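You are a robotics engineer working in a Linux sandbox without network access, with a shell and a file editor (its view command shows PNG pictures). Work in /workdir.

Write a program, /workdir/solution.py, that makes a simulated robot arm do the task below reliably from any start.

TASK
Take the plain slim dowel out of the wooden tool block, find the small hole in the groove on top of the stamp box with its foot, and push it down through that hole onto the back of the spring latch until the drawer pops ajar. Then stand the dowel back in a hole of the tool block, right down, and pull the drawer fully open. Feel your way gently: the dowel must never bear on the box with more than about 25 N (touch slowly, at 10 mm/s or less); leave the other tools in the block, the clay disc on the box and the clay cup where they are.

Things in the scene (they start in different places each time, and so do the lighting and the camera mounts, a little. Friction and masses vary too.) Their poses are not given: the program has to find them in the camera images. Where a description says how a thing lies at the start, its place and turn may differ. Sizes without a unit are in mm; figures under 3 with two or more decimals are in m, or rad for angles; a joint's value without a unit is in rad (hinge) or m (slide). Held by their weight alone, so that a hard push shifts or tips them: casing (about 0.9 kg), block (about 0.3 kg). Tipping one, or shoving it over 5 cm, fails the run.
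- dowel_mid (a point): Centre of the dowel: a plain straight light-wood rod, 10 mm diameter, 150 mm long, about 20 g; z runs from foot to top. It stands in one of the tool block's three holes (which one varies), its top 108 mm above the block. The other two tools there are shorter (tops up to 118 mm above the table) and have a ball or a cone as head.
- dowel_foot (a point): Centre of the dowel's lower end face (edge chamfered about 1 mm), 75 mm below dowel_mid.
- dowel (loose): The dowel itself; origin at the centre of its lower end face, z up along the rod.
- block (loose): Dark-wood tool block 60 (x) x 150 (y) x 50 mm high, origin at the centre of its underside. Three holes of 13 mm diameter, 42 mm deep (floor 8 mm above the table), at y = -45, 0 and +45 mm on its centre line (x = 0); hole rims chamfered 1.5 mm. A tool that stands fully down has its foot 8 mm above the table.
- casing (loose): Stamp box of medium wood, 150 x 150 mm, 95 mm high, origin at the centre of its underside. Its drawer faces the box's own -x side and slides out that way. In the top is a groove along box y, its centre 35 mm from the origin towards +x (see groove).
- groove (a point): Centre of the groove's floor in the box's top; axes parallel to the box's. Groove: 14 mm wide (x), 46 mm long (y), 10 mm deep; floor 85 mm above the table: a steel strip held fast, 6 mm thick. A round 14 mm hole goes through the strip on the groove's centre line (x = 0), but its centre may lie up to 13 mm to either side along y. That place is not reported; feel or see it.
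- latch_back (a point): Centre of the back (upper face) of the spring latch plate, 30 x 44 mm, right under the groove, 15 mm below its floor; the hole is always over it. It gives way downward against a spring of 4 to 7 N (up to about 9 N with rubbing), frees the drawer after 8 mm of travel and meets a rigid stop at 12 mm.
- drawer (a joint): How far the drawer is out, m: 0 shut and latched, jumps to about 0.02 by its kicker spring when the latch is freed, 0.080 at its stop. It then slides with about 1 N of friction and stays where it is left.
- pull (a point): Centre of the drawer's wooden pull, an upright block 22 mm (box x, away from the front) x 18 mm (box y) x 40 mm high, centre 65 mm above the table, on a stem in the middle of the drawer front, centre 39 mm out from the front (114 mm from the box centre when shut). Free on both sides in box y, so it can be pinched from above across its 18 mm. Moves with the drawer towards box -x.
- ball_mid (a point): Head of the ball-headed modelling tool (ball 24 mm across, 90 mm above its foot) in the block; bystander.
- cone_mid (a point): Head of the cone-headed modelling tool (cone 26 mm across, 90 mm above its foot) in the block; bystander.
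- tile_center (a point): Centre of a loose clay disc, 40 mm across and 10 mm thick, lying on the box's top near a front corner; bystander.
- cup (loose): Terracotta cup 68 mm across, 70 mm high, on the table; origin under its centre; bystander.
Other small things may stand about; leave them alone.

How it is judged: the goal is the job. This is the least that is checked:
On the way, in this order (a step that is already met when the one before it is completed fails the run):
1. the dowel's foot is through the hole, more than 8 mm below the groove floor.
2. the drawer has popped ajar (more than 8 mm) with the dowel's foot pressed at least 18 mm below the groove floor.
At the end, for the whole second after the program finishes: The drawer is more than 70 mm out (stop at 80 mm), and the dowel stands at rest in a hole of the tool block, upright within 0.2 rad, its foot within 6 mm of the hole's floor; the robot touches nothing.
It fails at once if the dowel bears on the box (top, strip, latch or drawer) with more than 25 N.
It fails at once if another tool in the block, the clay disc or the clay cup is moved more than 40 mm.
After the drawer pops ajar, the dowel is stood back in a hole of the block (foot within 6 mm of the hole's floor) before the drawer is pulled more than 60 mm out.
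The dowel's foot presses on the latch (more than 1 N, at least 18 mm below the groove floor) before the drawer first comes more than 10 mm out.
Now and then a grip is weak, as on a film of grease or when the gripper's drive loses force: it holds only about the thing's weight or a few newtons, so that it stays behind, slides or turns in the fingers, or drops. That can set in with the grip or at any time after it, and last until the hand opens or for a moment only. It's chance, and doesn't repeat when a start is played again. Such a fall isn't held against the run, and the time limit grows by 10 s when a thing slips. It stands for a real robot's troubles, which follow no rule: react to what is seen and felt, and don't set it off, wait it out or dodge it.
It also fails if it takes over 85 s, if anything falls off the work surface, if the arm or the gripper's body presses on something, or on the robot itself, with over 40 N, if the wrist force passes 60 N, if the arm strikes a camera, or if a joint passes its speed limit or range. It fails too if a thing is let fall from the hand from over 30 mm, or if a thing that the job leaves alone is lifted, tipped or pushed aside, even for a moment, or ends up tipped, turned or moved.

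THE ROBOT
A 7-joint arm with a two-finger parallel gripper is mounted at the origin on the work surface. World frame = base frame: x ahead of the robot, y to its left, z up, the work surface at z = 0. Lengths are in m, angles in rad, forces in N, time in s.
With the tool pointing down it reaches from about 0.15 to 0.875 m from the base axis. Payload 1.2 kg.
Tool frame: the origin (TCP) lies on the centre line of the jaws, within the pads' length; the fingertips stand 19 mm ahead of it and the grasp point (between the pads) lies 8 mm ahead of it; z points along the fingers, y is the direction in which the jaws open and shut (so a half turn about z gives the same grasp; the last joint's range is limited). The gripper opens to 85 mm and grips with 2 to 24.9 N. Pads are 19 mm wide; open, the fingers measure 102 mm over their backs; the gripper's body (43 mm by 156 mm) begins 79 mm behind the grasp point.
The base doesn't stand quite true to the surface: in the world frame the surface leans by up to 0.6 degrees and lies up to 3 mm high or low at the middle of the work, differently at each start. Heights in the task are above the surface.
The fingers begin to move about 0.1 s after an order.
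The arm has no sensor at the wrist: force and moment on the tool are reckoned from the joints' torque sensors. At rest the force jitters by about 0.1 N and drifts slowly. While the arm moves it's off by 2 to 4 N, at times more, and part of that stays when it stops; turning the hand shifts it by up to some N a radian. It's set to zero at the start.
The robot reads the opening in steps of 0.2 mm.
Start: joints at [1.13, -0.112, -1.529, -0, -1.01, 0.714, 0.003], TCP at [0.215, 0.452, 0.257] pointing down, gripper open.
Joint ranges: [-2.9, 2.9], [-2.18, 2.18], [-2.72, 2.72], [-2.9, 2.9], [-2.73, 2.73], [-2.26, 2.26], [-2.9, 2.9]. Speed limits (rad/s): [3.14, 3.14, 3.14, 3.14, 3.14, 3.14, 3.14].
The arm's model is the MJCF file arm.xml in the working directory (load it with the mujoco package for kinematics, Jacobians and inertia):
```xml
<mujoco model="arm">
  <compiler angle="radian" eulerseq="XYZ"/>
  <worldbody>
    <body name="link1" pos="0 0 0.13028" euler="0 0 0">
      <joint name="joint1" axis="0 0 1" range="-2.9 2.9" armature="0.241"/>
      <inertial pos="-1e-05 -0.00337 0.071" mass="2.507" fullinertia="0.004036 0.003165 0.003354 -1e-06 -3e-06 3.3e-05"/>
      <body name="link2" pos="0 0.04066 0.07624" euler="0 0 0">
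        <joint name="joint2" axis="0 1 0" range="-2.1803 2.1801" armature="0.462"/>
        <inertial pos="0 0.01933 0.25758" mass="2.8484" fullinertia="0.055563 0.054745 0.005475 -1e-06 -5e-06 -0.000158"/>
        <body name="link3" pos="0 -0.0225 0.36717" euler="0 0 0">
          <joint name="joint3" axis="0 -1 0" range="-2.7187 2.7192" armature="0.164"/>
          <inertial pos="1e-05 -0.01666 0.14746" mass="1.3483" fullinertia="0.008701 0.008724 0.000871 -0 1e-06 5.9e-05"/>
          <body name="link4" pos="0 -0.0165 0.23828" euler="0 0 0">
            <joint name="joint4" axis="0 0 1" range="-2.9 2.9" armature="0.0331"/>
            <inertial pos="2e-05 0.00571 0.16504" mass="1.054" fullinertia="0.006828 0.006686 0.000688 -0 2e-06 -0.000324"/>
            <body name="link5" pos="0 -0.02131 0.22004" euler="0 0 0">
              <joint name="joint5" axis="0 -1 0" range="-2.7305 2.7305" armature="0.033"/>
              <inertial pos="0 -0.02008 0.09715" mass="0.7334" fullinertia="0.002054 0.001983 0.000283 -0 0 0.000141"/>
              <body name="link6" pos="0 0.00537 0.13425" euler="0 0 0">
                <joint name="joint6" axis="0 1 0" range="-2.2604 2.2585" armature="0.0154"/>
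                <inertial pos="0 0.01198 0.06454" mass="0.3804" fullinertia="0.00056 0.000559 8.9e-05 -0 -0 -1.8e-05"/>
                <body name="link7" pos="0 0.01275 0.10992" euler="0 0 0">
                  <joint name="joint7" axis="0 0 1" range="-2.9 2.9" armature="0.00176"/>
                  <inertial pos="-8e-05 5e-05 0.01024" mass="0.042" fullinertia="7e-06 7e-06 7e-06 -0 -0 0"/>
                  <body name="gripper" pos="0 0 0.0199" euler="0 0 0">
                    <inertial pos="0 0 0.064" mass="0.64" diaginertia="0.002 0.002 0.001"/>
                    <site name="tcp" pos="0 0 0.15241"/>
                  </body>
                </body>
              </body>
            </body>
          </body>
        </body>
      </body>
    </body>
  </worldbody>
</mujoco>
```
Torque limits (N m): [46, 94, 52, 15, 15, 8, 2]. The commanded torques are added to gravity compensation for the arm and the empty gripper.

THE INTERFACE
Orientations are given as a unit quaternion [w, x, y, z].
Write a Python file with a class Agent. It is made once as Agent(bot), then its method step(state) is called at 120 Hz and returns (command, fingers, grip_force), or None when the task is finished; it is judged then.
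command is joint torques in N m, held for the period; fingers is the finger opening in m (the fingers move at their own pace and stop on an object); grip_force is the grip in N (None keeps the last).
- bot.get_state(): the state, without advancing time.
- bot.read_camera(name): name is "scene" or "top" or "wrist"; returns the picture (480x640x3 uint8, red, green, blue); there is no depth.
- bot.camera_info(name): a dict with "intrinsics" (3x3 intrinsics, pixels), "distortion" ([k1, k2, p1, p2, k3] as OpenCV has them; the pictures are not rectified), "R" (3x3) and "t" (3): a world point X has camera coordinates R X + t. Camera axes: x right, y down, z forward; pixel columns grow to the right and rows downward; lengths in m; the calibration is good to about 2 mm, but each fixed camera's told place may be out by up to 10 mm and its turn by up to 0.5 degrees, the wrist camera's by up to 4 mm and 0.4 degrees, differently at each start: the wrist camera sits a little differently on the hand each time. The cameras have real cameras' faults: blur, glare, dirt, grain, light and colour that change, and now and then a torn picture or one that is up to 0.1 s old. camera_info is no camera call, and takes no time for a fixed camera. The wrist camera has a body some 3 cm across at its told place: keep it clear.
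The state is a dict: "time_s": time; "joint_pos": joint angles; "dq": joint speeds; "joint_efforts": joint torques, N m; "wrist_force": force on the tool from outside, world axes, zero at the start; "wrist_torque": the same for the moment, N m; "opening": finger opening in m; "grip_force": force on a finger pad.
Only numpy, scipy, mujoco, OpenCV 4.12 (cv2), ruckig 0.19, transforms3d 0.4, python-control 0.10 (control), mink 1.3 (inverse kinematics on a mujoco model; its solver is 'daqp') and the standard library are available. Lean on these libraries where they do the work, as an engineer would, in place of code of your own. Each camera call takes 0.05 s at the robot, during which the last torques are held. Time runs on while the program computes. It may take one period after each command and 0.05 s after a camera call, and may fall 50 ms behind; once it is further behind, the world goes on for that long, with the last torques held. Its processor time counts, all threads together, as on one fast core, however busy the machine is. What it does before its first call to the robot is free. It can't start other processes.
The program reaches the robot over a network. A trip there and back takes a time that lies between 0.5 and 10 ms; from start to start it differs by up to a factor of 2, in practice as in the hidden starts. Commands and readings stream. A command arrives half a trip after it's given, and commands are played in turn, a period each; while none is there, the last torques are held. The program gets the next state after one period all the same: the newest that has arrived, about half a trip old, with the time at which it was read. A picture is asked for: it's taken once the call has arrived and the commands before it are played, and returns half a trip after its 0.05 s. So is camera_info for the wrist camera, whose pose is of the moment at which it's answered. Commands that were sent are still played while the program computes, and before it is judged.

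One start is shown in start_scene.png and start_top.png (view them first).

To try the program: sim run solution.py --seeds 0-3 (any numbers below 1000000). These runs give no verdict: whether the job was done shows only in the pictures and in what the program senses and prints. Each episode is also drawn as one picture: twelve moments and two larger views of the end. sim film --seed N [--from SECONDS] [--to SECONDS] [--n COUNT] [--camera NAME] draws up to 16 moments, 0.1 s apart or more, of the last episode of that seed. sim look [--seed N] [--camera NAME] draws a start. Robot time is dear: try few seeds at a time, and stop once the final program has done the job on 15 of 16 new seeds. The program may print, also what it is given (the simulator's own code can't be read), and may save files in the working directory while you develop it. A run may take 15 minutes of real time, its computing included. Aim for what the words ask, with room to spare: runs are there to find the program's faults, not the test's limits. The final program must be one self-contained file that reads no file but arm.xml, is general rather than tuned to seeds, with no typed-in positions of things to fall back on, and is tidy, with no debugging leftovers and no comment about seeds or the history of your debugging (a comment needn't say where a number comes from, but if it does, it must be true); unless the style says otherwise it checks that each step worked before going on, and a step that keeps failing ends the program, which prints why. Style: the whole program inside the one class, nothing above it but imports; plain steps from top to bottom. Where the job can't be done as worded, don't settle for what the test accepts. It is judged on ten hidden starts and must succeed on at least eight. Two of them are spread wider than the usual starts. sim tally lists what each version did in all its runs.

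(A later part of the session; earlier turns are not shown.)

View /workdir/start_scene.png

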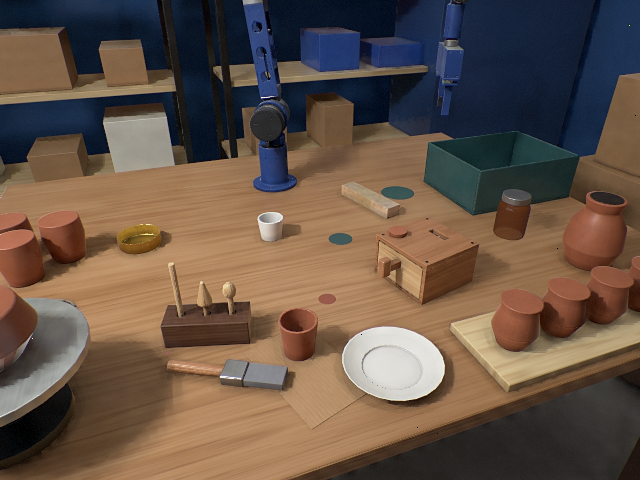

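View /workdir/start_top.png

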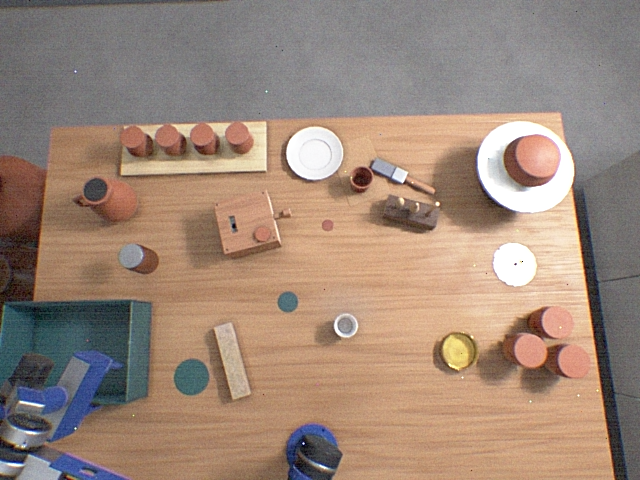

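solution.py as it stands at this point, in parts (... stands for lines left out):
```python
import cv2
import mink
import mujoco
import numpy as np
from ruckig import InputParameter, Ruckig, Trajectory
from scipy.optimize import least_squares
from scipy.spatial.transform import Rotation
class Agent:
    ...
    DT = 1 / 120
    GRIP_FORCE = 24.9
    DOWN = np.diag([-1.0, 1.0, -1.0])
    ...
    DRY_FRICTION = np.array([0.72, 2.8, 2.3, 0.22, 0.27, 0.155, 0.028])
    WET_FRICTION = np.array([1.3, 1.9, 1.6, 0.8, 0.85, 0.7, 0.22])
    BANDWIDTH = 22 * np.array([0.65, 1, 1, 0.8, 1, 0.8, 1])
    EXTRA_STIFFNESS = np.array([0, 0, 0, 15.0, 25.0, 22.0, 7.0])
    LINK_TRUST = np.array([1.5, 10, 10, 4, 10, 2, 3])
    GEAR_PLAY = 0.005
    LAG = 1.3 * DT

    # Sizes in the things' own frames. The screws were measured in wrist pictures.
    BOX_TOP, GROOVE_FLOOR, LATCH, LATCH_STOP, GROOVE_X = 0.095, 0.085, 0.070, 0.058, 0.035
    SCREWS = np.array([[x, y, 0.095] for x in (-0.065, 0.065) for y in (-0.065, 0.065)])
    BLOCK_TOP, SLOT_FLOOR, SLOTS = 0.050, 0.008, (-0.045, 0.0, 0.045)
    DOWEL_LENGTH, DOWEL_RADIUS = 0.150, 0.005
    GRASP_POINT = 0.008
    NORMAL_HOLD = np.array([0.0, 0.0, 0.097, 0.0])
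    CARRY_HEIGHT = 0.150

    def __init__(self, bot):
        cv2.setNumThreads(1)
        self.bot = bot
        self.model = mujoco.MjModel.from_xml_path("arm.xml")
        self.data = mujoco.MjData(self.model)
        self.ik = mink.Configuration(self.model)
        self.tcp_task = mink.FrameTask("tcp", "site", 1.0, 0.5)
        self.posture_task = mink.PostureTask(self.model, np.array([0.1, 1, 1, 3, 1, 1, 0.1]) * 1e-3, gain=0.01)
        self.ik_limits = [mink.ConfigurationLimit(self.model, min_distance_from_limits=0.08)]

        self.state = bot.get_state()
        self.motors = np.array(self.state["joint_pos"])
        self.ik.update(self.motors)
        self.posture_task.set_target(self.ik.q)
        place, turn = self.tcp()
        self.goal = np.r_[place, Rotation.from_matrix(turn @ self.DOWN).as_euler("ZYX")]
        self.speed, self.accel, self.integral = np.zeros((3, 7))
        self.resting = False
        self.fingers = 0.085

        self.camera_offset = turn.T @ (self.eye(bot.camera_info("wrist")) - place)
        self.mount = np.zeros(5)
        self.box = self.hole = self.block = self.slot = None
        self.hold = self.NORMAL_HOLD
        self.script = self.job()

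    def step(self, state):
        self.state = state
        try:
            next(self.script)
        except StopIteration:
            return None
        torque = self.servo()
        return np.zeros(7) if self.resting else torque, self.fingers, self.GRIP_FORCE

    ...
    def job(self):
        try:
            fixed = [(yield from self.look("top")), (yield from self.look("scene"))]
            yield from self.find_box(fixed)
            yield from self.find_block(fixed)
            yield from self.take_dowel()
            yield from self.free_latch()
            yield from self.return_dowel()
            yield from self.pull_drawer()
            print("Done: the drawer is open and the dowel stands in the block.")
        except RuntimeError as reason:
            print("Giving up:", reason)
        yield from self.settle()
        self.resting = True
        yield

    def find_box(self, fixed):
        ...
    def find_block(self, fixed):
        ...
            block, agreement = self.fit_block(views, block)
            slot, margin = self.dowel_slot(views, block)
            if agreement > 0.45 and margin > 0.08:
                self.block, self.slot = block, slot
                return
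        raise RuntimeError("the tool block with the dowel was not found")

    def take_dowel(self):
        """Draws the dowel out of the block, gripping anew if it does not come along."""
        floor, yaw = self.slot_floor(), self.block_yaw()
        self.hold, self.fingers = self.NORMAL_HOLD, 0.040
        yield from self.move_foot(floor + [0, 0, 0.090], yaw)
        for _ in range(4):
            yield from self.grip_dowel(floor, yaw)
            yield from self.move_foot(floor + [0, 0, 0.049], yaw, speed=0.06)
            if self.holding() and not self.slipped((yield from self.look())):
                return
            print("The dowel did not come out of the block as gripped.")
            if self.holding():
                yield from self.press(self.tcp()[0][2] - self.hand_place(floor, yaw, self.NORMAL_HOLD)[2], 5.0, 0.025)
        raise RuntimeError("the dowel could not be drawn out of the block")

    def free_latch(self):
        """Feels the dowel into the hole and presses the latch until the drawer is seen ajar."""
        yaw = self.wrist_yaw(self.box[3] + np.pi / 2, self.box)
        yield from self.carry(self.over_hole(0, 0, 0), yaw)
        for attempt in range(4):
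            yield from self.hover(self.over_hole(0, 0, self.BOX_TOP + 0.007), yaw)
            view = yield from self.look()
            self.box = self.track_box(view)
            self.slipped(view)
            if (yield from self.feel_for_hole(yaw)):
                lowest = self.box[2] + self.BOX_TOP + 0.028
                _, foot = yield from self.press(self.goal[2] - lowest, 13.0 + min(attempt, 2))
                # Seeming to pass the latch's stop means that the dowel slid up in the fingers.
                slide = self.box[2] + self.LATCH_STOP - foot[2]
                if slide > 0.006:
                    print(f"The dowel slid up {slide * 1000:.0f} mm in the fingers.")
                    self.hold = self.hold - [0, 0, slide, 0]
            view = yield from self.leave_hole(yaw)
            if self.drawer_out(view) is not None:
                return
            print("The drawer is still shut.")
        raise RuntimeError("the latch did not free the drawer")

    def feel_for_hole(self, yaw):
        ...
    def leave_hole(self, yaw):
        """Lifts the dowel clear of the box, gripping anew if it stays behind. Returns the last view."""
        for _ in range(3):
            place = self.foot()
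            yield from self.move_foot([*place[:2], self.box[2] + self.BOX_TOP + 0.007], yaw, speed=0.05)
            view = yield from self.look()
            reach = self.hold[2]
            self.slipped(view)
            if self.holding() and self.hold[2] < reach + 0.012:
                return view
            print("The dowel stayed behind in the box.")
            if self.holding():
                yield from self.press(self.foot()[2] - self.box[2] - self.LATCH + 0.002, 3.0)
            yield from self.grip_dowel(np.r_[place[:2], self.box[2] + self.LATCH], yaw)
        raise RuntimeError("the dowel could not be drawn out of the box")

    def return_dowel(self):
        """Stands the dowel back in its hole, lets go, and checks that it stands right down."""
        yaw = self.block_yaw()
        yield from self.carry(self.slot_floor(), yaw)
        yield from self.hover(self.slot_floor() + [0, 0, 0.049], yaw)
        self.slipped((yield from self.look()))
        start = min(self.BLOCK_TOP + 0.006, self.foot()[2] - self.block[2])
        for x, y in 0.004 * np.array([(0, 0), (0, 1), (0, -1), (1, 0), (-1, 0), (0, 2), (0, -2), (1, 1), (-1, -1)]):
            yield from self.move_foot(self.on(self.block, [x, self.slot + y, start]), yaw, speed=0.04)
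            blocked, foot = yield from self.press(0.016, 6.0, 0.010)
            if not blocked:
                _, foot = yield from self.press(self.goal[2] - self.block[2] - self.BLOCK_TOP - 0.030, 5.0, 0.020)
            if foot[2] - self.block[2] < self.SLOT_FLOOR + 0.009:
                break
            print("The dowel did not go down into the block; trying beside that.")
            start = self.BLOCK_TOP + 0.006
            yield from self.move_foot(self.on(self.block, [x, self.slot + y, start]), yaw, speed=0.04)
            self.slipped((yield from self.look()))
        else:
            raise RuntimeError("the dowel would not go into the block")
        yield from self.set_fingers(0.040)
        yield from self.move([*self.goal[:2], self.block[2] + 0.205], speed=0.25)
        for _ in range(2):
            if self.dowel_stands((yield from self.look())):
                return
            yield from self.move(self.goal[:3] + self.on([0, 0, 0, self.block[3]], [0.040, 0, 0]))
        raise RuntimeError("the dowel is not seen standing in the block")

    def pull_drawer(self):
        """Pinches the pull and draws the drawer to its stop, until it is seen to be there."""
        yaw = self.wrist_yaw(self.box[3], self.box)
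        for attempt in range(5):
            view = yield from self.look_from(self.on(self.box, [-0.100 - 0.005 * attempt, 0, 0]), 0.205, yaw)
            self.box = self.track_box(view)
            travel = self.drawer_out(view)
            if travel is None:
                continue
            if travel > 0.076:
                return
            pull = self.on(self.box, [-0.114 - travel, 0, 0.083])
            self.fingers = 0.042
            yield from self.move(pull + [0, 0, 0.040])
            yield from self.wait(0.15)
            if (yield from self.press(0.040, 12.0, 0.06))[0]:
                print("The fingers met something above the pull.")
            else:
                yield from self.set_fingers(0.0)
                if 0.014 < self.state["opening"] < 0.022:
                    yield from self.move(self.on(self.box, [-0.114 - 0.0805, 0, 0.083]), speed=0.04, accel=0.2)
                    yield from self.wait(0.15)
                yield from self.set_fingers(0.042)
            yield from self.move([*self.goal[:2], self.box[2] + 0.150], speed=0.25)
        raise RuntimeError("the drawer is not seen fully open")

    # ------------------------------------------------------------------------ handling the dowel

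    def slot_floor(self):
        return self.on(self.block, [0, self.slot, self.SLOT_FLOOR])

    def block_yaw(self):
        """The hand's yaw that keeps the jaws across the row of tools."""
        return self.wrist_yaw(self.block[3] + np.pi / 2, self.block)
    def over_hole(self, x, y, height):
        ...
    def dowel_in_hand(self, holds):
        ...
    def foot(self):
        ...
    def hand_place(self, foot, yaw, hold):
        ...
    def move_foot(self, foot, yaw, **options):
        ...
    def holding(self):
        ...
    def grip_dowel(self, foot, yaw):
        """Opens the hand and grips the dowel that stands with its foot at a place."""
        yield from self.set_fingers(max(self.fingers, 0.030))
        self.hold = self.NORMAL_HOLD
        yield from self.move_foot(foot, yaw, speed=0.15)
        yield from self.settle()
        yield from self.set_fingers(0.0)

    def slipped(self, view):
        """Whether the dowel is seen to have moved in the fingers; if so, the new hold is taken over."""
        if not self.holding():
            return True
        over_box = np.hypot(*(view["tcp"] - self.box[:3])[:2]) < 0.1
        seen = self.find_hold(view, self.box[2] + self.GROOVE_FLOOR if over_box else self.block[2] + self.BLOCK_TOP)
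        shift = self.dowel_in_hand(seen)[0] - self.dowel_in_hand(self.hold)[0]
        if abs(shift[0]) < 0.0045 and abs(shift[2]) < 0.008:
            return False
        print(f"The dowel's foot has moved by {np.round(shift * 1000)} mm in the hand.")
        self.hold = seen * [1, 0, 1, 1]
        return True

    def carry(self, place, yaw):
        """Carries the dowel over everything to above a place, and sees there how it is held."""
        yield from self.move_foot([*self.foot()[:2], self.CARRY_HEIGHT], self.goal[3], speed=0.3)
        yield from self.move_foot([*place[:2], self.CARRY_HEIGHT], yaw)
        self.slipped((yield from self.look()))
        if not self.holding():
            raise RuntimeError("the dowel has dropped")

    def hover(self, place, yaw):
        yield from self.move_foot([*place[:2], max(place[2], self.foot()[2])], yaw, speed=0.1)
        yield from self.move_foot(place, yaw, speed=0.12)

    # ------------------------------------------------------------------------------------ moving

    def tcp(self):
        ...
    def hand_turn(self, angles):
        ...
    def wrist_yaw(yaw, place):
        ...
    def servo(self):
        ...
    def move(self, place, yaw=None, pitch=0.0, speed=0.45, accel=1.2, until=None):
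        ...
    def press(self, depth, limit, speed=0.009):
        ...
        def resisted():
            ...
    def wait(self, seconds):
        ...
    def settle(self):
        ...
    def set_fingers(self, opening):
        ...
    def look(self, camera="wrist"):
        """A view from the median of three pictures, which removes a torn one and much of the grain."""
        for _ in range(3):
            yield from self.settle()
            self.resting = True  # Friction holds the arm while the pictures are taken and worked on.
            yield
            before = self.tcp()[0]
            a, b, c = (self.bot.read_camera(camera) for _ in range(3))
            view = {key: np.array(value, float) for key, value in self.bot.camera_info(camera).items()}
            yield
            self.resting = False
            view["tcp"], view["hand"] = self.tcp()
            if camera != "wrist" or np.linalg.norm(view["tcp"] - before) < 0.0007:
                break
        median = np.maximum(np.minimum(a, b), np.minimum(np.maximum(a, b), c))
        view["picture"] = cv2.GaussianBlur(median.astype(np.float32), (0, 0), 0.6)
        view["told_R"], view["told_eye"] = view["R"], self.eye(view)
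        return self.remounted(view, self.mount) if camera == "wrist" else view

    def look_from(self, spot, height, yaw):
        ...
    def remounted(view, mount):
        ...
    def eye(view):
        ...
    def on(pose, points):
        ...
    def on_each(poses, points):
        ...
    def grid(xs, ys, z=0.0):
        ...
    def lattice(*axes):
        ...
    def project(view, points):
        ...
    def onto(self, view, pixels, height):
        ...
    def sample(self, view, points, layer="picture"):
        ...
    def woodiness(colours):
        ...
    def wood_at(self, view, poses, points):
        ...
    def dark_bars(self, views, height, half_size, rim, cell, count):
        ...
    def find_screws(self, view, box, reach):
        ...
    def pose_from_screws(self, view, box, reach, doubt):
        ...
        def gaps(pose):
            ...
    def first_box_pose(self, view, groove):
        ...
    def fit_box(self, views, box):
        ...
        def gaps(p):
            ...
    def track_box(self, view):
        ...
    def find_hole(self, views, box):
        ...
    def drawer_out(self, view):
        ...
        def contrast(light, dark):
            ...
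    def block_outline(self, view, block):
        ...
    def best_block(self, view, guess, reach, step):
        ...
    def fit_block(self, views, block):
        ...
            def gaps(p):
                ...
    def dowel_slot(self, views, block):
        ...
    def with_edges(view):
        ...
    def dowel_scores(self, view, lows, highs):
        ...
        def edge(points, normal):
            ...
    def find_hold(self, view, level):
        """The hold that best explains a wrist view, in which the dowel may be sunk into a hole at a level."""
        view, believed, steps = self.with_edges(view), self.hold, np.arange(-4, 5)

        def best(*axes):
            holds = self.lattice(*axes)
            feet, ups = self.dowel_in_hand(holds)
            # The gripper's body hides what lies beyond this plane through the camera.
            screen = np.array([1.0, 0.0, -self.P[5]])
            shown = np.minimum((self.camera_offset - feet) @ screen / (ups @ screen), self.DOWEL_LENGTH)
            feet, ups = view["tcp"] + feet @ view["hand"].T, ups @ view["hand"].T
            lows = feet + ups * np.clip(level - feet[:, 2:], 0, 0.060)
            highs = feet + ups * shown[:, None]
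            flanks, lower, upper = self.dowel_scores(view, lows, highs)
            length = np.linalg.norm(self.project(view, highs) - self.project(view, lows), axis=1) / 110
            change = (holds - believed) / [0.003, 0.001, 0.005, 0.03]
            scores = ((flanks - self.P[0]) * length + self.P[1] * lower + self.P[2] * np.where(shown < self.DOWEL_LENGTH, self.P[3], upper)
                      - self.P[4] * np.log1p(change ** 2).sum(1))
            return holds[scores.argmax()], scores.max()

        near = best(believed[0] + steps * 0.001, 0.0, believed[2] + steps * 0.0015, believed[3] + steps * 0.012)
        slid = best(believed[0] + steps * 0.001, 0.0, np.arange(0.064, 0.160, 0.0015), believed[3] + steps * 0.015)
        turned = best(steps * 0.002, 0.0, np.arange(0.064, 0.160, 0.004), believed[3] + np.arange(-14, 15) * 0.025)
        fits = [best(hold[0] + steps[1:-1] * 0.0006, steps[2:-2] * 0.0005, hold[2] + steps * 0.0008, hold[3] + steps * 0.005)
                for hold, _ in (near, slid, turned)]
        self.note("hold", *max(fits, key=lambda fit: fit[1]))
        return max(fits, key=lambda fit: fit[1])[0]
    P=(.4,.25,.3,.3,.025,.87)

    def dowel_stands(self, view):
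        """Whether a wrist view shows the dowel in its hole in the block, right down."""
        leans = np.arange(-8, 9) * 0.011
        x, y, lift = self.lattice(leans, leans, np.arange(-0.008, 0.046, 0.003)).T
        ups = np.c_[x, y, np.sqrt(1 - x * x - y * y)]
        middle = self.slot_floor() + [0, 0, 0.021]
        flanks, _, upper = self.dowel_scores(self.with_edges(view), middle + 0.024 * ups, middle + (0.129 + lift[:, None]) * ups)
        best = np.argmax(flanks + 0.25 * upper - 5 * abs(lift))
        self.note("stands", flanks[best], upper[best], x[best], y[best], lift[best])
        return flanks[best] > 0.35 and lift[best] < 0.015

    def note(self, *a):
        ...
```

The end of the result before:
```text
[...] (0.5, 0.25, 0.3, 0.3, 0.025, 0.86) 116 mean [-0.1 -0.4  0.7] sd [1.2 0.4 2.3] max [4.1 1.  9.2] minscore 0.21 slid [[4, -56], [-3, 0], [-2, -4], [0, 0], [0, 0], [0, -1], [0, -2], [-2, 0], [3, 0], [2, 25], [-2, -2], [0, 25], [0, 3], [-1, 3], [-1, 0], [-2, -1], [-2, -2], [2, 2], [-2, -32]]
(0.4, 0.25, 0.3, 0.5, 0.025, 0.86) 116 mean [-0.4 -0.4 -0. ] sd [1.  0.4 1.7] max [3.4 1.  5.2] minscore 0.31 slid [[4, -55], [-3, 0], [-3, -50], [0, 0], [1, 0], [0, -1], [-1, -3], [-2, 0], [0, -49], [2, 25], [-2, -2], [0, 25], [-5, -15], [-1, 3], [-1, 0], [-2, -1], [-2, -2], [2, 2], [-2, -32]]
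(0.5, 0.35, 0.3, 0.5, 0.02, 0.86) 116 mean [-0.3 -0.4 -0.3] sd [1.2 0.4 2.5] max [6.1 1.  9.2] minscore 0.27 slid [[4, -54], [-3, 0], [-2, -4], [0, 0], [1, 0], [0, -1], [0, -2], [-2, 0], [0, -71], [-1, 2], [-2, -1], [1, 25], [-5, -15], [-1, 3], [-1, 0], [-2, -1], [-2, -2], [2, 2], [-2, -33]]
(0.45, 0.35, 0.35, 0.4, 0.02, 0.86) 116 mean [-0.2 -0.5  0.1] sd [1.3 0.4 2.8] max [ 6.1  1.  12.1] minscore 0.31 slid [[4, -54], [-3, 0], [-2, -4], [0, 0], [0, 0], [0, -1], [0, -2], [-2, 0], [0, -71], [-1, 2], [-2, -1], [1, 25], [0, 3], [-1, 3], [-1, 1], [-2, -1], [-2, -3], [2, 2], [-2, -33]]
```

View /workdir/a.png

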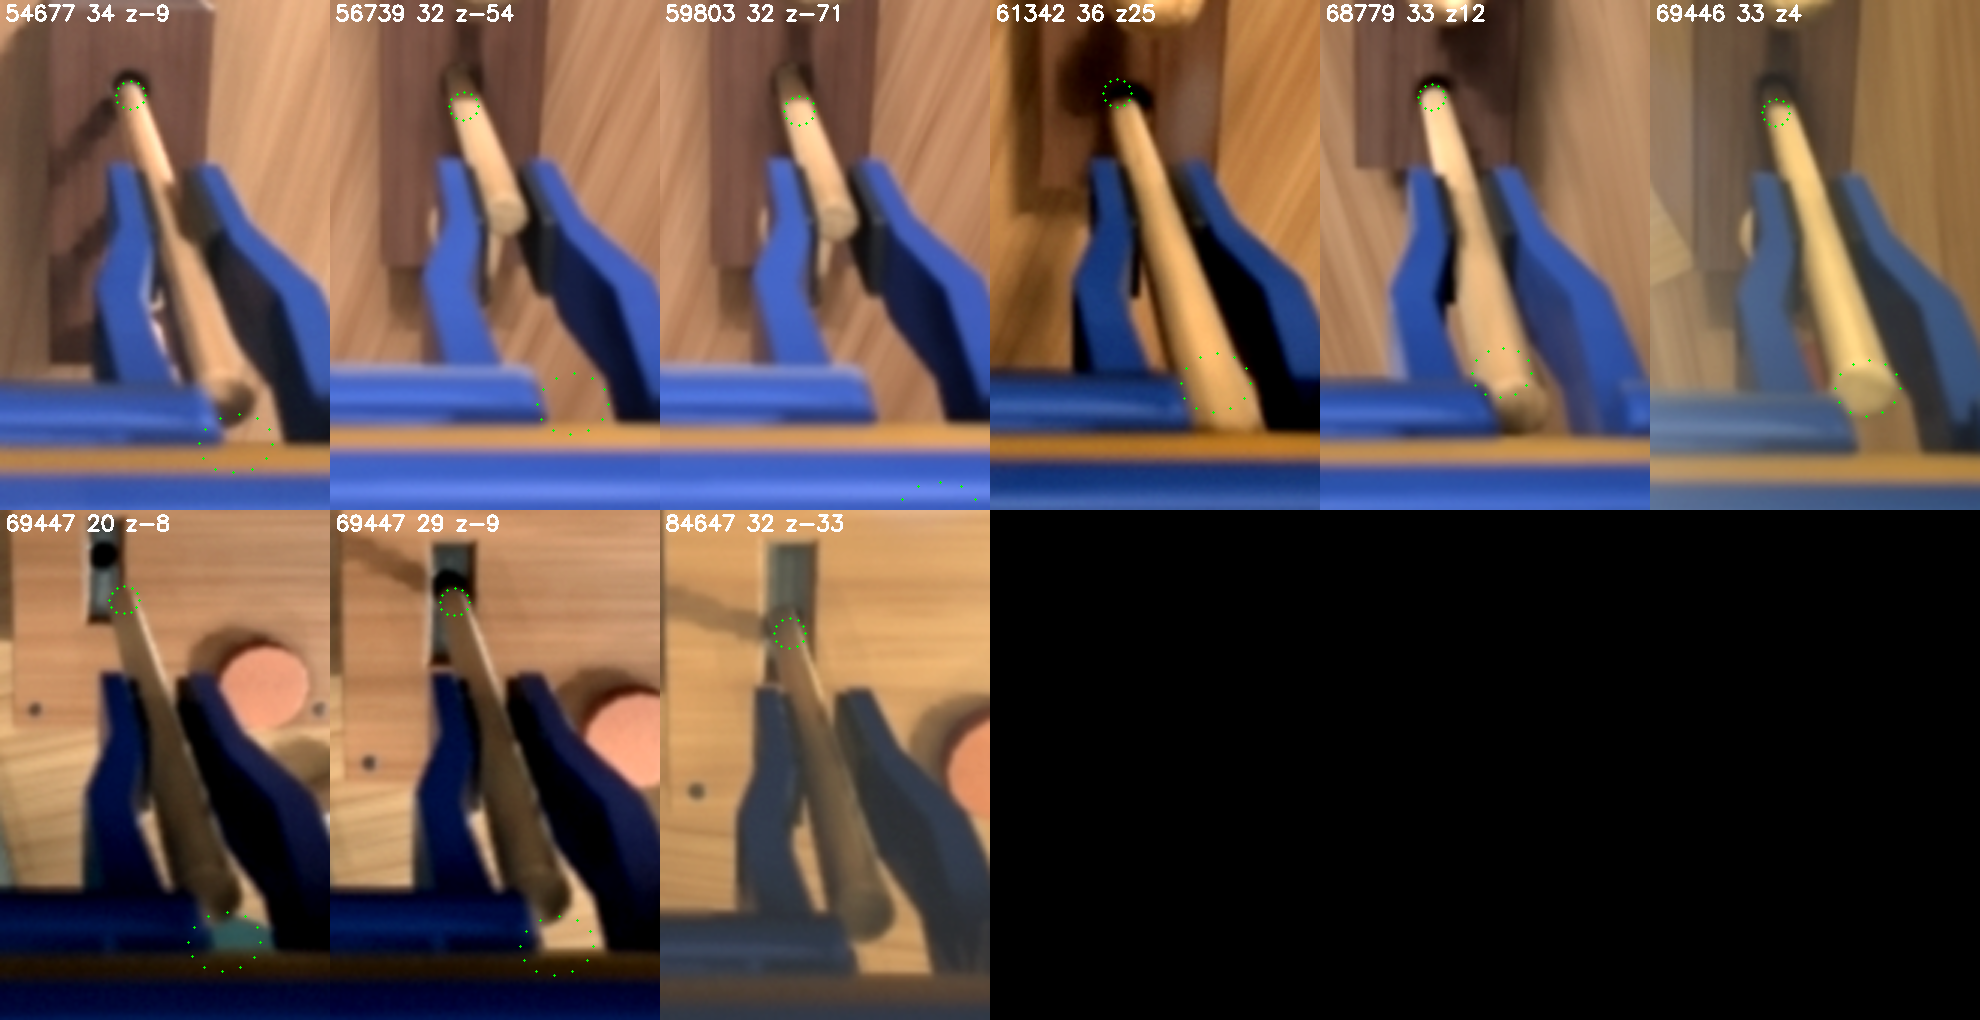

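```bash
cd /workdir; python - <<'E'
s=open('solution.py').read()
def rep(a,b):
    global s
    assert s.count(a)==1,a
    s=s.replace(a,b)
def between(a,b,c):
    global s
    i=s.index(a);j=s.index(b,i); s=s[:i]+c+s[j:]
rep("    P=(.4,.25,.3,.3,.025,.87)\n","")
rep("-self.P[5]","-0.86")
between("            scores = ((flanks - self.P[0])","            return holds[scores",'''            upper = np.where(shown < self.DOWEL_LENGTH, 0.4, upper)
            scores = (flanks - 0.43) * length + 0.25 * lower + 0.3 * upper - 0.025 * np.log1p(change ** 2).sum(1)
''')
rep("[0.0, 0.0, 0.097, 0.0]","[0.0, 0.0, 0.101, 0.0]")
rep('''    CARRY_HEIGHT = 0.150
''','''    CARRY_HEIGHT = 0.150

    class DowelLost(Exception):
        pass
''')
rep('''        self.hold = self.NORMAL_HOLD
        self.script''','''        self.hold = self.NORMAL_HOLD
        self.last_held_at = None
        self.ajar = False
        self.script''')
rep('''        self.state = state
        try:''','''        self.state = state
        if self.holding() and self.fingers == 0.0:
            self.last_held_at = self.foot()
        try:''')
rep('''            yield from self.take_dowel()
            yield from self.free_latch()
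            yield from self.return_dowel()
''','''            for _ in range(3):
                try:
                    if not self.ajar:
                        if not self.holding():
                            yield from self.take_dowel()
                        yield from self.free_latch()
                    if self.holding():
                        yield from self.return_dowel()
                    break
                except self.DowelLost:
                    print("The dowel has left the fingers.")
                    yield from self.recover_dowel()
            else:
                raise RuntimeError("the dowel keeps slipping out of the fingers")
''')
between("    def take_dowel(","    def free_latch(",'''    def take_dowel(self):
        """Draws the dowel out of the block, gripping anew if it does not come along."""
        floor, yaw = self.slot_floor(), self.block_yaw()
        self.hold, self.fingers = self.NORMAL_HOLD, 0.040
        yield from self.move_foot(floor + [0, 0, 0.085], yaw)
        for _ in range(4):
            yield from self.grip_dowel(floor, yaw)
            yield from self.move_foot(floor + [0, 0, 0.049], yaw, speed=0.06)
            if self.holding() and not self.slipped((yield from self.look())):
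                return
            print("The dowel did not come out of the block as gripped.")
            if self.holding():
                yield from self.press(0.049, 5.0, 0.025)
        raise RuntimeError("the dowel could not be drawn out of the block")

''')
rep('''            view = yield from self.look()
            self.box = self.track_box(view)
            self.slipped(view)
''','''            self.box = self.track_box((yield from self.check_hold()))
''')
rep('''            if self.drawer_out(view) is not None:
                return
''','''            self.ajar = self.drawer_out(view) is not None
            if self.ajar:
                return
''')
between("            view = yield from self.look()\n            reach =","        raise RuntimeError(\"the dowel could not be drawn out of the box",'''            reach = self.hold[2]
            view = yield from self.check_hold()
            if self.hold[2] < reach + 0.012:
                return view
            print("The dowel stayed behind in the box.")
            yield from self.press(self.foot()[2] - self.box[2] - self.LATCH + 0.002, 3.0)
            yield from self.grip_dowel(np.r_[place[:2], self.box[2] + self.LATCH], yaw)
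''')
between("    def return_dowel(","    def pull_drawer(",'''    def return_dowel(self):
        """Stands the dowel back in its hole, lets go, and checks that it stands right down."""
        yaw = self.block_yaw()
        yield from self.carry(self.slot_floor(), yaw)
        yield from self.hover(self.slot_floor() + [0, 0, 0.049], yaw)
        yield from self.check_hold()
        yield from self.feel_for_slot(yaw)
        yield from self.set_fingers(0.040)
        yield from self.move([*self.goal[:2], self.block[2] + 0.205], speed=0.25)
        if not (yield from self.see_dowel_in_block()):
            raise self.DowelLost

    def feel_for_slot(self, yaw):
        """Touches down about the block's empty hole until the dowel goes in to its floor."""
        start = min(self.BLOCK_TOP + 0.006, self.foot()[2] - self.block[2])
        for x, y in 0.004 * np.array([(0, 0), (1, 0), (-1, 0), (0, 1), (0, -1), (0, 2), (0, -2), (2, 0), (-2, 0)]):
            yield from self.move_foot(self.on(self.block, [x, self.slot + y, start]), yaw, speed=0.04)
            blocked, foot = yield from self.press(0.016, 6.0, 0.010)
            if not blocked:
                _, foot = yield from self.press(self.goal[2] - self.block[2] - self.BLOCK_TOP - 0.030, 5.0, 0.020)
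            if foot[2] - self.block[2] < self.SLOT_FLOOR + 0.010:
                return
            print("The dowel did not go down into the block; trying beside that.")
            start = self.BLOCK_TOP + 0.006
            yield from self.move_foot(self.on(self.block, [x, self.slot + y, start]), yaw, speed=0.04)
            yield from self.check_hold()
        raise RuntimeError("the dowel would not go into the block")

    def see_dowel_in_block(self):
        """Whether the dowel is seen standing right down in its hole, from one of two places."""
        for aside in (0.0, 0.040):
            yield from self.move(self.on(self.block, [aside, self.slot, 0.205]), self.block_yaw())
            view = yield from self.look()
            if self.standing_dowel(view, self.slot_floor(), 0.021, self.BLOCK_TOP - self.SLOT_FLOOR, 0.09) is not None:
                return True
        return False

''')
rep('''    # ------------------------------------------------------------------------ handling the dowel
''','''    # ------------------------------------------------------------------------- a dowel that is lost

    def recover_dowel(self):
        """Finds a lost dowel. Afterwards it stands in the block, or is in the hand above the box."""
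        lost_at = self.last_held_at
        yield from self.set_fingers(0.040)
        yield from self.move([*self.goal[:2], max(self.goal[2], 0.255)], speed=0.3)
        if np.hypot(*(lost_at - self.slot_floor())[:2]) < 0.015 and (yield from self.see_dowel_in_block()):
            return
        latch = self.over_hole(0, 0, self.LATCH)
        if np.hypot(*(lost_at - latch)[:2]) < 0.015:
            yaw = self.wrist_yaw(self.box[3] + np.pi / 2, self.box)
            yield from self.move(latch + [0, 0, 0.195], yaw)
            up = self.standing_dowel((yield from self.look()), latch, 0.012, self.BOX_TOP - self.LATCH, 0.32)
            if up is not None:
                yield from self.grip_leaning_dowel(latch, up, yaw)
                return
        for _ in range(2):
            foot, up = yield from self.find_lying_dowel(lost_at)
            if (yield from self.pick_lying_dowel(foot, up)) and (yield from self.stand_dowel_in_block()):
                return
        raise RuntimeError("the dropped dowel could not be stood back in the block")

    def grip_leaning_dowel(self, latch, up, yaw):
        """Grips the dowel that leans in the box's hole along its own line, and raises it upright."""
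        lean = np.arcsin(up @ [np.cos(yaw), np.sin(yaw), 0])
        axis = self.hand_turn([yaw, lean, 0])[:, 2]
        place = latch + [0, 0, 0.012] - axis * (self.NORMAL_HOLD[2] + self.GRASP_POINT - 0.012)
        self.fingers, self.hold = 0.070, self.NORMAL_HOLD
        yield from self.move(place - 0.075 * axis, yaw, lean, speed=0.2)
        yield from self.move(place, yaw, lean, speed=0.1)
        yield from self.set_fingers(0.0)
        yield from self.move_foot(latch + [0, 0, 0.004], yaw, speed=0.05)
        yield from self.move_foot(latch + [0, 0, 0.032], yaw, speed=0.05)

    def find_lying_dowel(self, lost_at):
        """The foot of the dowel that lies on the table, and the direction to its top."""
        level = (self.box[2] + self.block[2]) / 2 + self.DOWEL_RADIUS
        radial = np.arctan2(lost_at[1], lost_at[0])
        for yaw in (radial, radial + 1.5, radial - 1.5):
            yield from self.move([*lost_at[:2], 0.27], yaw)
            view = yield from self.look()
            for score, rod in self.light_rods(view, [*lost_at[:2], level], 0.32, 0.002, np.arange(36) * np.pi / 36, 2):
                self.note("rod", score, rod)
                if score < 0.25 or not 0.25 < np.hypot(*rod[:2]) < 0.80:
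                    continue
                near = yield from self.look_from(rod, 0.205, self.wrist_yaw(rod[3] + np.pi / 2, rod))
                score, rod = self.light_rods(near, rod[:3], 0.12, 0.001, rod[3] + np.arange(-10, 11) * 0.02, 1)[0]
                self.note("near", score, rod)
                if score > 0.45:
                    # It fell foot first, so the foot is taken to be the end nearer to where it fell.
                    up = np.array([np.cos(rod[3]), np.sin(rod[3]), 0])
                    up *= np.copysign(1, up @ (rod[:3] - lost_at))
                    return rod[:3] - up * self.DOWEL_LENGTH / 2, up
        raise RuntimeError("the dropped dowel is not seen on the table")

    def pick_lying_dowel(self, foot, up):
        """Pinches the lying dowel with the hand leaning towards its top. Returns whether it came along."""
        radial = np.arctan2(foot[1], foot[0])
        yaw = radial + np.clip((np.arctan2(up[1], up[0]) - radial + np.pi) % (2 * np.pi) - np.pi, -2.6, 2.6)
        pitch = np.pi / 6
        turn = self.hand_turn([yaw, pitch, 0])
        # The TCP's height when a corner of the fingertips touches the table, and its place from the dowel.
        touch = 0.019 * np.cos(pitch) + 0.008 * np.sin(pitch)
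        offset = np.array([0, 0, touch + 0.001 - self.DOWEL_RADIUS]) + up * 0.005
        for reach in (0.095, 0.080, 0.110, 0.065, 0.125):
            place = foot + up * reach + offset
            if self.hand_is_clear(place, turn):
                break
        else:
            raise RuntimeError("the dropped dowel lies too close to the box or the block to be gripped")
        self.fingers = 0.034
        yield from self.move([*place[:2], 0.20], yaw, pitch)
        yield from self.wait(0.15)
        if (yield from self.press(0.20 - place[2] - 0.012, 10.0, 0.12))[0]:
            raise RuntimeError("something is in the way to the dropped dowel")
        yield from self.press(0.022, 4.0, 0.012)
        yield from self.move([*self.goal[:2], self.tcp()[0][2] + 0.001], yaw, pitch, speed=0.02)
        yield from self.set_fingers(0.0)
        in_hand, lean = turn.T @ (-up * reach - offset), np.pi / 2 - pitch
        reach = (in_hand[2] - self.GRASP_POINT) / np.cos(lean)
        self.hold = np.array([in_hand[0] - reach * np.sin(lean), 0.0, reach, lean])
        yield from self.move([*self.goal[:2], 0.26], yaw, pitch, speed=0.3)
        return self.holding()

    def hand_is_clear(self, place, turn):
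        """Whether the fingers, the gripper's body and the camera keep off the box and the block."""
        points = place + np.r_[self.lattice([-0.012, 0.012], [-0.030, 0.0, 0.030], [0.019, -0.030]),
                               self.lattice([-0.022, 0.022], np.linspace(-0.078, 0.078, 7), [-0.065, -0.110]),
                               self.camera_offset + self.lattice(*[[-0.015, 0.015]] * 3)] @ turn.T
        for pose, low, high in ((self.box, (-0.105, -0.080), (0.080, 0.080, 0.110)),
                                (self.box, (-0.155, -0.015), (0.0, 0.015, 0.090)),
                                (self.block, (-0.035, -0.080), (0.035, 0.080, 0.055)),
                                (self.block, (-0.020, -0.065), (0.020, 0.065, 0.125))):
            local = self.on([0, 0, 0, -pose[3]], points - pose[:3])
            if np.any(np.all(local[:, :2] > low, 1) & np.all(local < high, 1)):
                return False
        return True

    def stand_dowel_in_block(self):
        """Stands the dowel, held aslant, in the block. The hand reaches in across the row of tools."""
        yaw = self.wrist_yaw(self.block[3], self.block)
        above = self.slot_floor() + [0, 0, self.CARRY_HEIGHT]
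        yield from self.move(self.hand_place(above, yaw, self.hold), yaw, 0.0)
        yield from self.move_foot(above, yaw)
        if not self.holding():
            return False
        yield from self.hover(self.slot_floor() + [0, 0, 0.051], yaw)
        yield from self.settle()
        yield from self.feel_for_slot(yaw)
        yield from self.set_fingers(0.028)
        yield from self.move(self.goal[:3] - 0.045 * self.tcp()[1][:, 2], yaw, self.goal[4], speed=0.12)
        yield from self.move([*self.goal[:2], 0.205], yaw, self.goal[4], speed=0.3)
        return (yield from self.see_dowel_in_block())

    # ------------------------------------------------------------------------ handling the dowel
''')
rep('''        if not self.holding():
            return True
        over_box''','''        over_box''')
between("    def carry(","    def hover(",'''    def check_hold(self):
        """Looks how the dowel sits in the fingers (which does not show when it is held aslant)."""
        view = yield from self.look()
        if not self.holding():
            raise self.DowelLost
        if abs(self.hold[3]) < 0.9:
            self.slipped(view)
        return view

    def carry(self, place, yaw):
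        """Lifts the dowel above everything and carries it to above a place."""
        start = self.foot()[:2]
        yield from self.move_foot([*start, self.CARRY_HEIGHT], self.goal[3], speed=0.2)
        yield from self.check_hold()
        yield from self.move_foot([*start, self.CARRY_HEIGHT], self.goal[3], speed=0.2)
        yield from self.move_foot([*place[:2], self.CARRY_HEIGHT], yaw)
        yield from self.check_hold()

''')
between("    def dowel_stands(","    def note(",'''    def standing_dowel(self, view, floor, pivot, rim, most_lean):
        """The direction of a dowel seen standing on a hole's floor, or None. It leans about a point above that."""
        leans = np.linspace(-most_lean, most_lean, 27)
        x, y, lift = self.lattice(leans, leans, np.arange(-0.008, 0.046, 0.004)).T
        ups = np.c_[x, y, np.sqrt(1 - x * x - y * y)]
        lows, highs = (floor + [0, 0, pivot] + ups * (length - pivot)
                       for length in (rim + 0.003, self.DOWEL_LENGTH + lift[:, None]))
        flanks, _, upper = self.dowel_scores(self.with_edges(view), lows, highs)
        best = np.argmax(flanks + 0.25 * upper - 5 * abs(lift))
        self.note("stands", flanks[best], upper[best], x[best], y[best], lift[best])
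        return ups[best] if flanks[best] > 0.35 and lift[best] < 0.015 else None

    def light_rods(self, view, centre, reach, cell, yaws, count):
        """The scores and poses of the best light streaks of the dowel's width and length in a level plane."""
        span = np.arange(-round(reach / cell), round(reach / cell) + 1) * cell
        plane = np.log(self.sample(view, self.grid(span, span) + centre)[..., 1] + 15)
        length, beside, found = round(self.DOWEL_LENGTH / cell) | 1, round(0.008 / cell), []
        for yaw in yaws:
            spin = cv2.getRotationMatrix2D((len(span) // 2,) * 2, -np.degrees(yaw), 1)
            turned = cv2.blur(cv2.warpAffine(plane, spin, plane.shape, borderMode=cv2.BORDER_REPLICATE),
                              (round(0.004 / cell) | 1, round(0.008 / cell) | 1))
            left, right = (turned - np.roll(turned, shift, 1) for shift in (beside, -beside))
            ridge = np.tanh((np.minimum(left, right) + 0.15 * (left + right)) / 0.12)
            beyond = cv2.blur(np.maximum(ridge, 0), (1, length // 5 | 1))
            score = cv2.blur(ridge, (1, length)) - 0.3 * sum(np.roll(beyond, sign * round(0.6 * length), 0) for sign in (-1, 1))
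            score *= np.hypot(span[:, None], span) < reach - 0.09
            i, j = np.unravel_index(score.argmax(), score.shape)
            found.append((score.max(), np.r_[self.on([*centre, yaw], [span[i], span[j], 0]), yaw]))
        best = []
        for score, rod in sorted(found, key=lambda item: -item[0]):
            if all(np.hypot(*(rod - other)[:2]) > 0.06 for _, other in best):
                best.append((score, rod))
        return best[:count]

''')
open('solution.py','w').write(s)
s=open('fault.txt').read()
s=s.replace("if s.MODE=='C': s.arm('loose',.075,1.0)","if s.MODE=='C': s.arm('loose',.09,1.9)").replace("s.arm('loose',99,.9)","s.arm('loose',99,2.0)").replace("s.arm('loose',99,.8)","s.arm('loose',99,1.7)").replace("s.arm('loose',99,2.0)\n        return","s.arm('loose',99,1.55)\n        return")
s=s.replace("        if 'G' in s.MODE and st['time_s']>s.t0+.45: return r\n","""        if 'G' in s.MODE and st['time_s']>s.t0+.45: return r
        if s.MODE in('A','H','D2','H2') and s.goal[2]>(.178 if s.goal[1]<0 else .241): return r
""").replace("    def leave_hole(s,*a):","    def return_dowel_hook(s): pass\n    def leave_hole(s,*a):").replace("        if s.MODE=='G3'","        if s.MODE=='D2' and s.nc==2: s.arm('loose')\n        if s.MODE=='G3'")
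open('fault.txt','w').write(s)
E
cat solution.py dev.txt > f_G.py; sed "s/@@/G/" fault.txt >> f_G.py; sim run f_G.py --seeds 30-33 | grep -v -e ' box \[' -e bscore -e printed: 
```

```text
seed 30: ran (85.28 s, 2.17 s of it while the program computed)
  peaks (forces smoothed over 0.04 s; joint_speed as a share of its limit): {'wrist_N': 11.02, 'joint_speed': 0.93}
    13.2 block [0.4658, -0.2643, -0.0012, 2.8367, 0.7396, 0.0, 0.3032]
    16.7 hold [-0.0026, -0.001, 0.0952, -0.01, 0.7404]
    INJECT loose 18.7417
    18.1 hold [0.0002, -0.0005, 0.1046, -0.02, 0.7405]
    The dowel has left the fingers.
    22.6 rod [0.9548, 0.5191, 0.11, 0.0026, 1.4835]
    24.2 near [0.9861, 0.52, 0.1089, 0.0026, 1.4835]
    29.4 press [4.0, -0.0721]
    40.3 press [5.0, 0.0101]
    44.7 stands [0.7897, 0.9442, -0.0277, -0.0208, 0.0]
    48.5 hold [-0.0022, -0.001, 0.0957, -0.02, 0.7151]
    49.8 hold [-0.0034, -0.0005, 0.1047, 0.005, 0.7484]
    52.3 hold [-0.0028, -0.0005, 0.1031, 0.015, 0.5548]
    53.4 hold [-0.002, -0.001, 0.1048, 0.005, 0.5982]
    56.2 press [6.0, 0.0846]
    The dowel met the box 85 mm above the table; trying beside that.
    61.4 press [13.0, 0.0579]
    62.8 hold [-0.0022, -0.0005, 0.1049, -0.005, 0.5731]
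    62.8 drawer [0.0235, 0.9056, 0.89, 0.9968]
    63.8 hold [-0.0026, -0.0005, 0.1048, 0.005, 0.5313]
    66.3 hold [-0.0034, -0.0005, 0.1041, 0.005, 0.7341]
    67.8 hold [-0.0034, -0.0005, 0.1041, 0.005, 0.7038]
    72.1 press [5.0, 0.0077]
    73.6 stands [0.8535, 0.9846, -0.0346, -0.0069, 0.0]
    77.1 drawer [0.024, 0.9862, 0.9825, 0.9997]
    83.5 drawer [0.079, 0.9551, 0.9476, 0.9704]
    Done: the drawer is open and the dowel stands in the block.
    d/s_65004.pkl
seed 31: ran (33.98 s, 1.18 s of it while the program computed)
  peaks (forces smoothed over 0.04 s; joint_speed as a share of its limit): {'wrist_N': 2.94, 'joint_speed': 0.67}
    12.6 block [0.3394, -0.2958, -0.022, 0.3617, 0.6146, 0.0, 0.6408]
    16.1 hold [0.0058, -0.0005, 0.0918, 0.004, 0.4423]
    The dowel's foot has moved by [ 6. -0. -9.] mm in the hand.
    The dowel did not come out of the block as gripped.
    18.2 press [5.0, 0.0251]
    20.9 hold [0.0072, -0.0005, 0.0832, -0.005, 0.4148]
    The dowel's foot has moved by [  7.  -0. -18.] mm in the hand.
    The dowel did not come out of the block as gripped.
    25.5 hold [0.0072, -0.001, 0.0832, 0.0, 0.4461]
    The dowel's foot has moved by [  7.  -1. -18.] mm in the hand.
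    The dowel did not come out of the block as gripped.
    30.1 hold [0.0086, -0.0005, 0.0832, -0.015, 0.4029]
    The dowel's foot has moved by [  7.  -0. -18.] mm in the hand.
    The dowel did not come out of the block as gripped.
    Giving up: the dowel could not be drawn out of the block
    d/s_64227.pkl
seed 32: ran (68.33 s, 1.21 s of it while the program computed)
  peaks (forces smoothed over 0.04 s; joint_speed as a share of its limit): {'wrist_N': 7.95, 'joint_speed': 0.69}
    12.9 block [0.5566, -0.1293, 0.0035, 0.2576, 0.7083, 0.0, 0.2291]
    16.5 hold [0.0, 0.0, 0.1023, -0.015, 0.7472]
    INJECT loose 18.5333
    17.8 hold [0.0004, 0.0, 0.1024, -0.012, 0.7047]
    The dowel has left the fingers.
    22.0 rod [0.8597, 0.5198, 0.113, 0.0083, 1.7453]
    23.7 near [0.9852, 0.5228, 0.1205, 0.0083, 1.7053]
    29.1 press [4.0, -0.0751]
    38.7 press [6.0, 0.0506]
    The dowel did not go down into the block; trying beside that.
    41.9 press [6.0, 0.0508]
    The dowel did not go down into the block; trying beside that.
    45.5 press [6.0, 0.0503]
    The dowel did not go down into the block; trying beside that.
    48.7 press [6.0, 0.0507]
    The dowel did not go down into the block; trying beside that.
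    52.1 press [6.0, 0.0506]
    The dowel did not go down into the block; trying beside that.
    55.3 press [6.0, 0.0508]
    The dowel did not go down into the block; trying beside that.
    58.7 press [6.0, 0.0509]
    The dowel did not go down into the block; trying beside that.
    62.2 press [6.0, 0.0508]
    The dowel did not go down into the block; trying beside that.
    65.4 press [6.0, 0.0508]
    The dowel did not go down into the block; trying beside that.
    Giving up: the dowel would not go into the block
    d/s_64687.pkl
seed 33: stopped at 95.01 s: out of time (95.01 s, 2.28 s of it while the program computed)
  peaks (forces smoothed over 0.04 s; joint_speed as a share of its limit): {'wrist_N': 13.67, 'joint_speed': 0.95}
    13.2 block [0.5551, -0.2588, -0.0022, 2.8982, 0.7188, 0.045, 0.1643]
    16.9 hold [0.0004, 0.0, 0.1047, 0.031, 0.7212]
    INJECT loose 18.95
    18.1 hold [-0.0004, 0.0, 0.1023, 0.03, 0.6762]
    The dowel has left the fingers.
    22.4 rod [0.8568, 0.5648, -0.0254, 0.0029, 1.4835]
    24.2 near [0.9866, 0.5672, -0.0226, 0.0029, 1.4435]
    29.3 press [4.0, -0.0726]
    40.8 press [5.0, 0.0098]
    45.3 stands [0.9247, 1.1698, 0.0208, -0.0069, 0.0]
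    48.6 hold [-0.0002, 0.0005, 0.1059, 0.0, 0.8049]
    49.8 hold [-0.0004, 0.0, 0.1003, -0.005, 0.7311]
    52.1 hold [0.0008, -0.0005, 0.1019, -0.017, 0.6451]
    53.2 hold [0.0002, -0.0005, 0.1009, -0.01, 0.682]
    60.8 press [13.0, 0.0478]
    The dowel slid up 10 mm in the fingers.
    62.1 hold [-0.002, 0.0, 0.0908, 0.005, 0.6341]
    62.1 drawer [0.0235, 0.7543, 0.637, 0.9978]
    63.1 hold [-0.0008, -0.0005, 0.0919, -0.005, 0.5]
    65.9 hold [-0.0008, 0.0005, 0.0916, -0.005, 0.6751]
    67.5 hold [0.001, 0.0, 0.1076, 0.01, 0.7455]
    The dowel's foot has moved by [ 2.  0. 17.] mm in the hand.
    69.1 press [6.0, 0.0353]
    The dowel did not go down into the block; trying beside that.
    70.1 hold [0.0022, -0.0005, 0.1076, 0.02, 0.8121]
    73.1 press [5.0, 0.0355]
    The dowel did not go down into the block; trying beside that.
    74.0 hold [0.0028, -0.0005, 0.1078, 0.012, 0.8164]
    77.0 press [5.0, 0.0354]
    The dowel did not go down into the block; trying beside that.
    78.0 hold [0.0022, -0.0005, 0.1077, 0.022, 0.8233]
    81.0 press [5.0, 0.0355]
    The dowel did not go down into the block; trying beside that.
    82.0 hold [0.0022, -0.0005, 0.1076, 0.02, 0.8097]
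    87.2 press [5.0, -0.0065]
    89.0 stands [0.8895, 1.1411, 0.0208, 0.0138, 0.0]
    92.1 drawer [0.0255, 0.9352, 0.9741, 0.9991]
seed 30 drawn, picture: /workdir/pics/film_57_30.png
seed 31 drawn, picture: /workdir/pics/film_57_31.png
seed 32 drawn, picture: /workdir/pics/film_57_32.png
seed 33 drawn, picture: /workdir/pics/film_57_33.png
4 run
```

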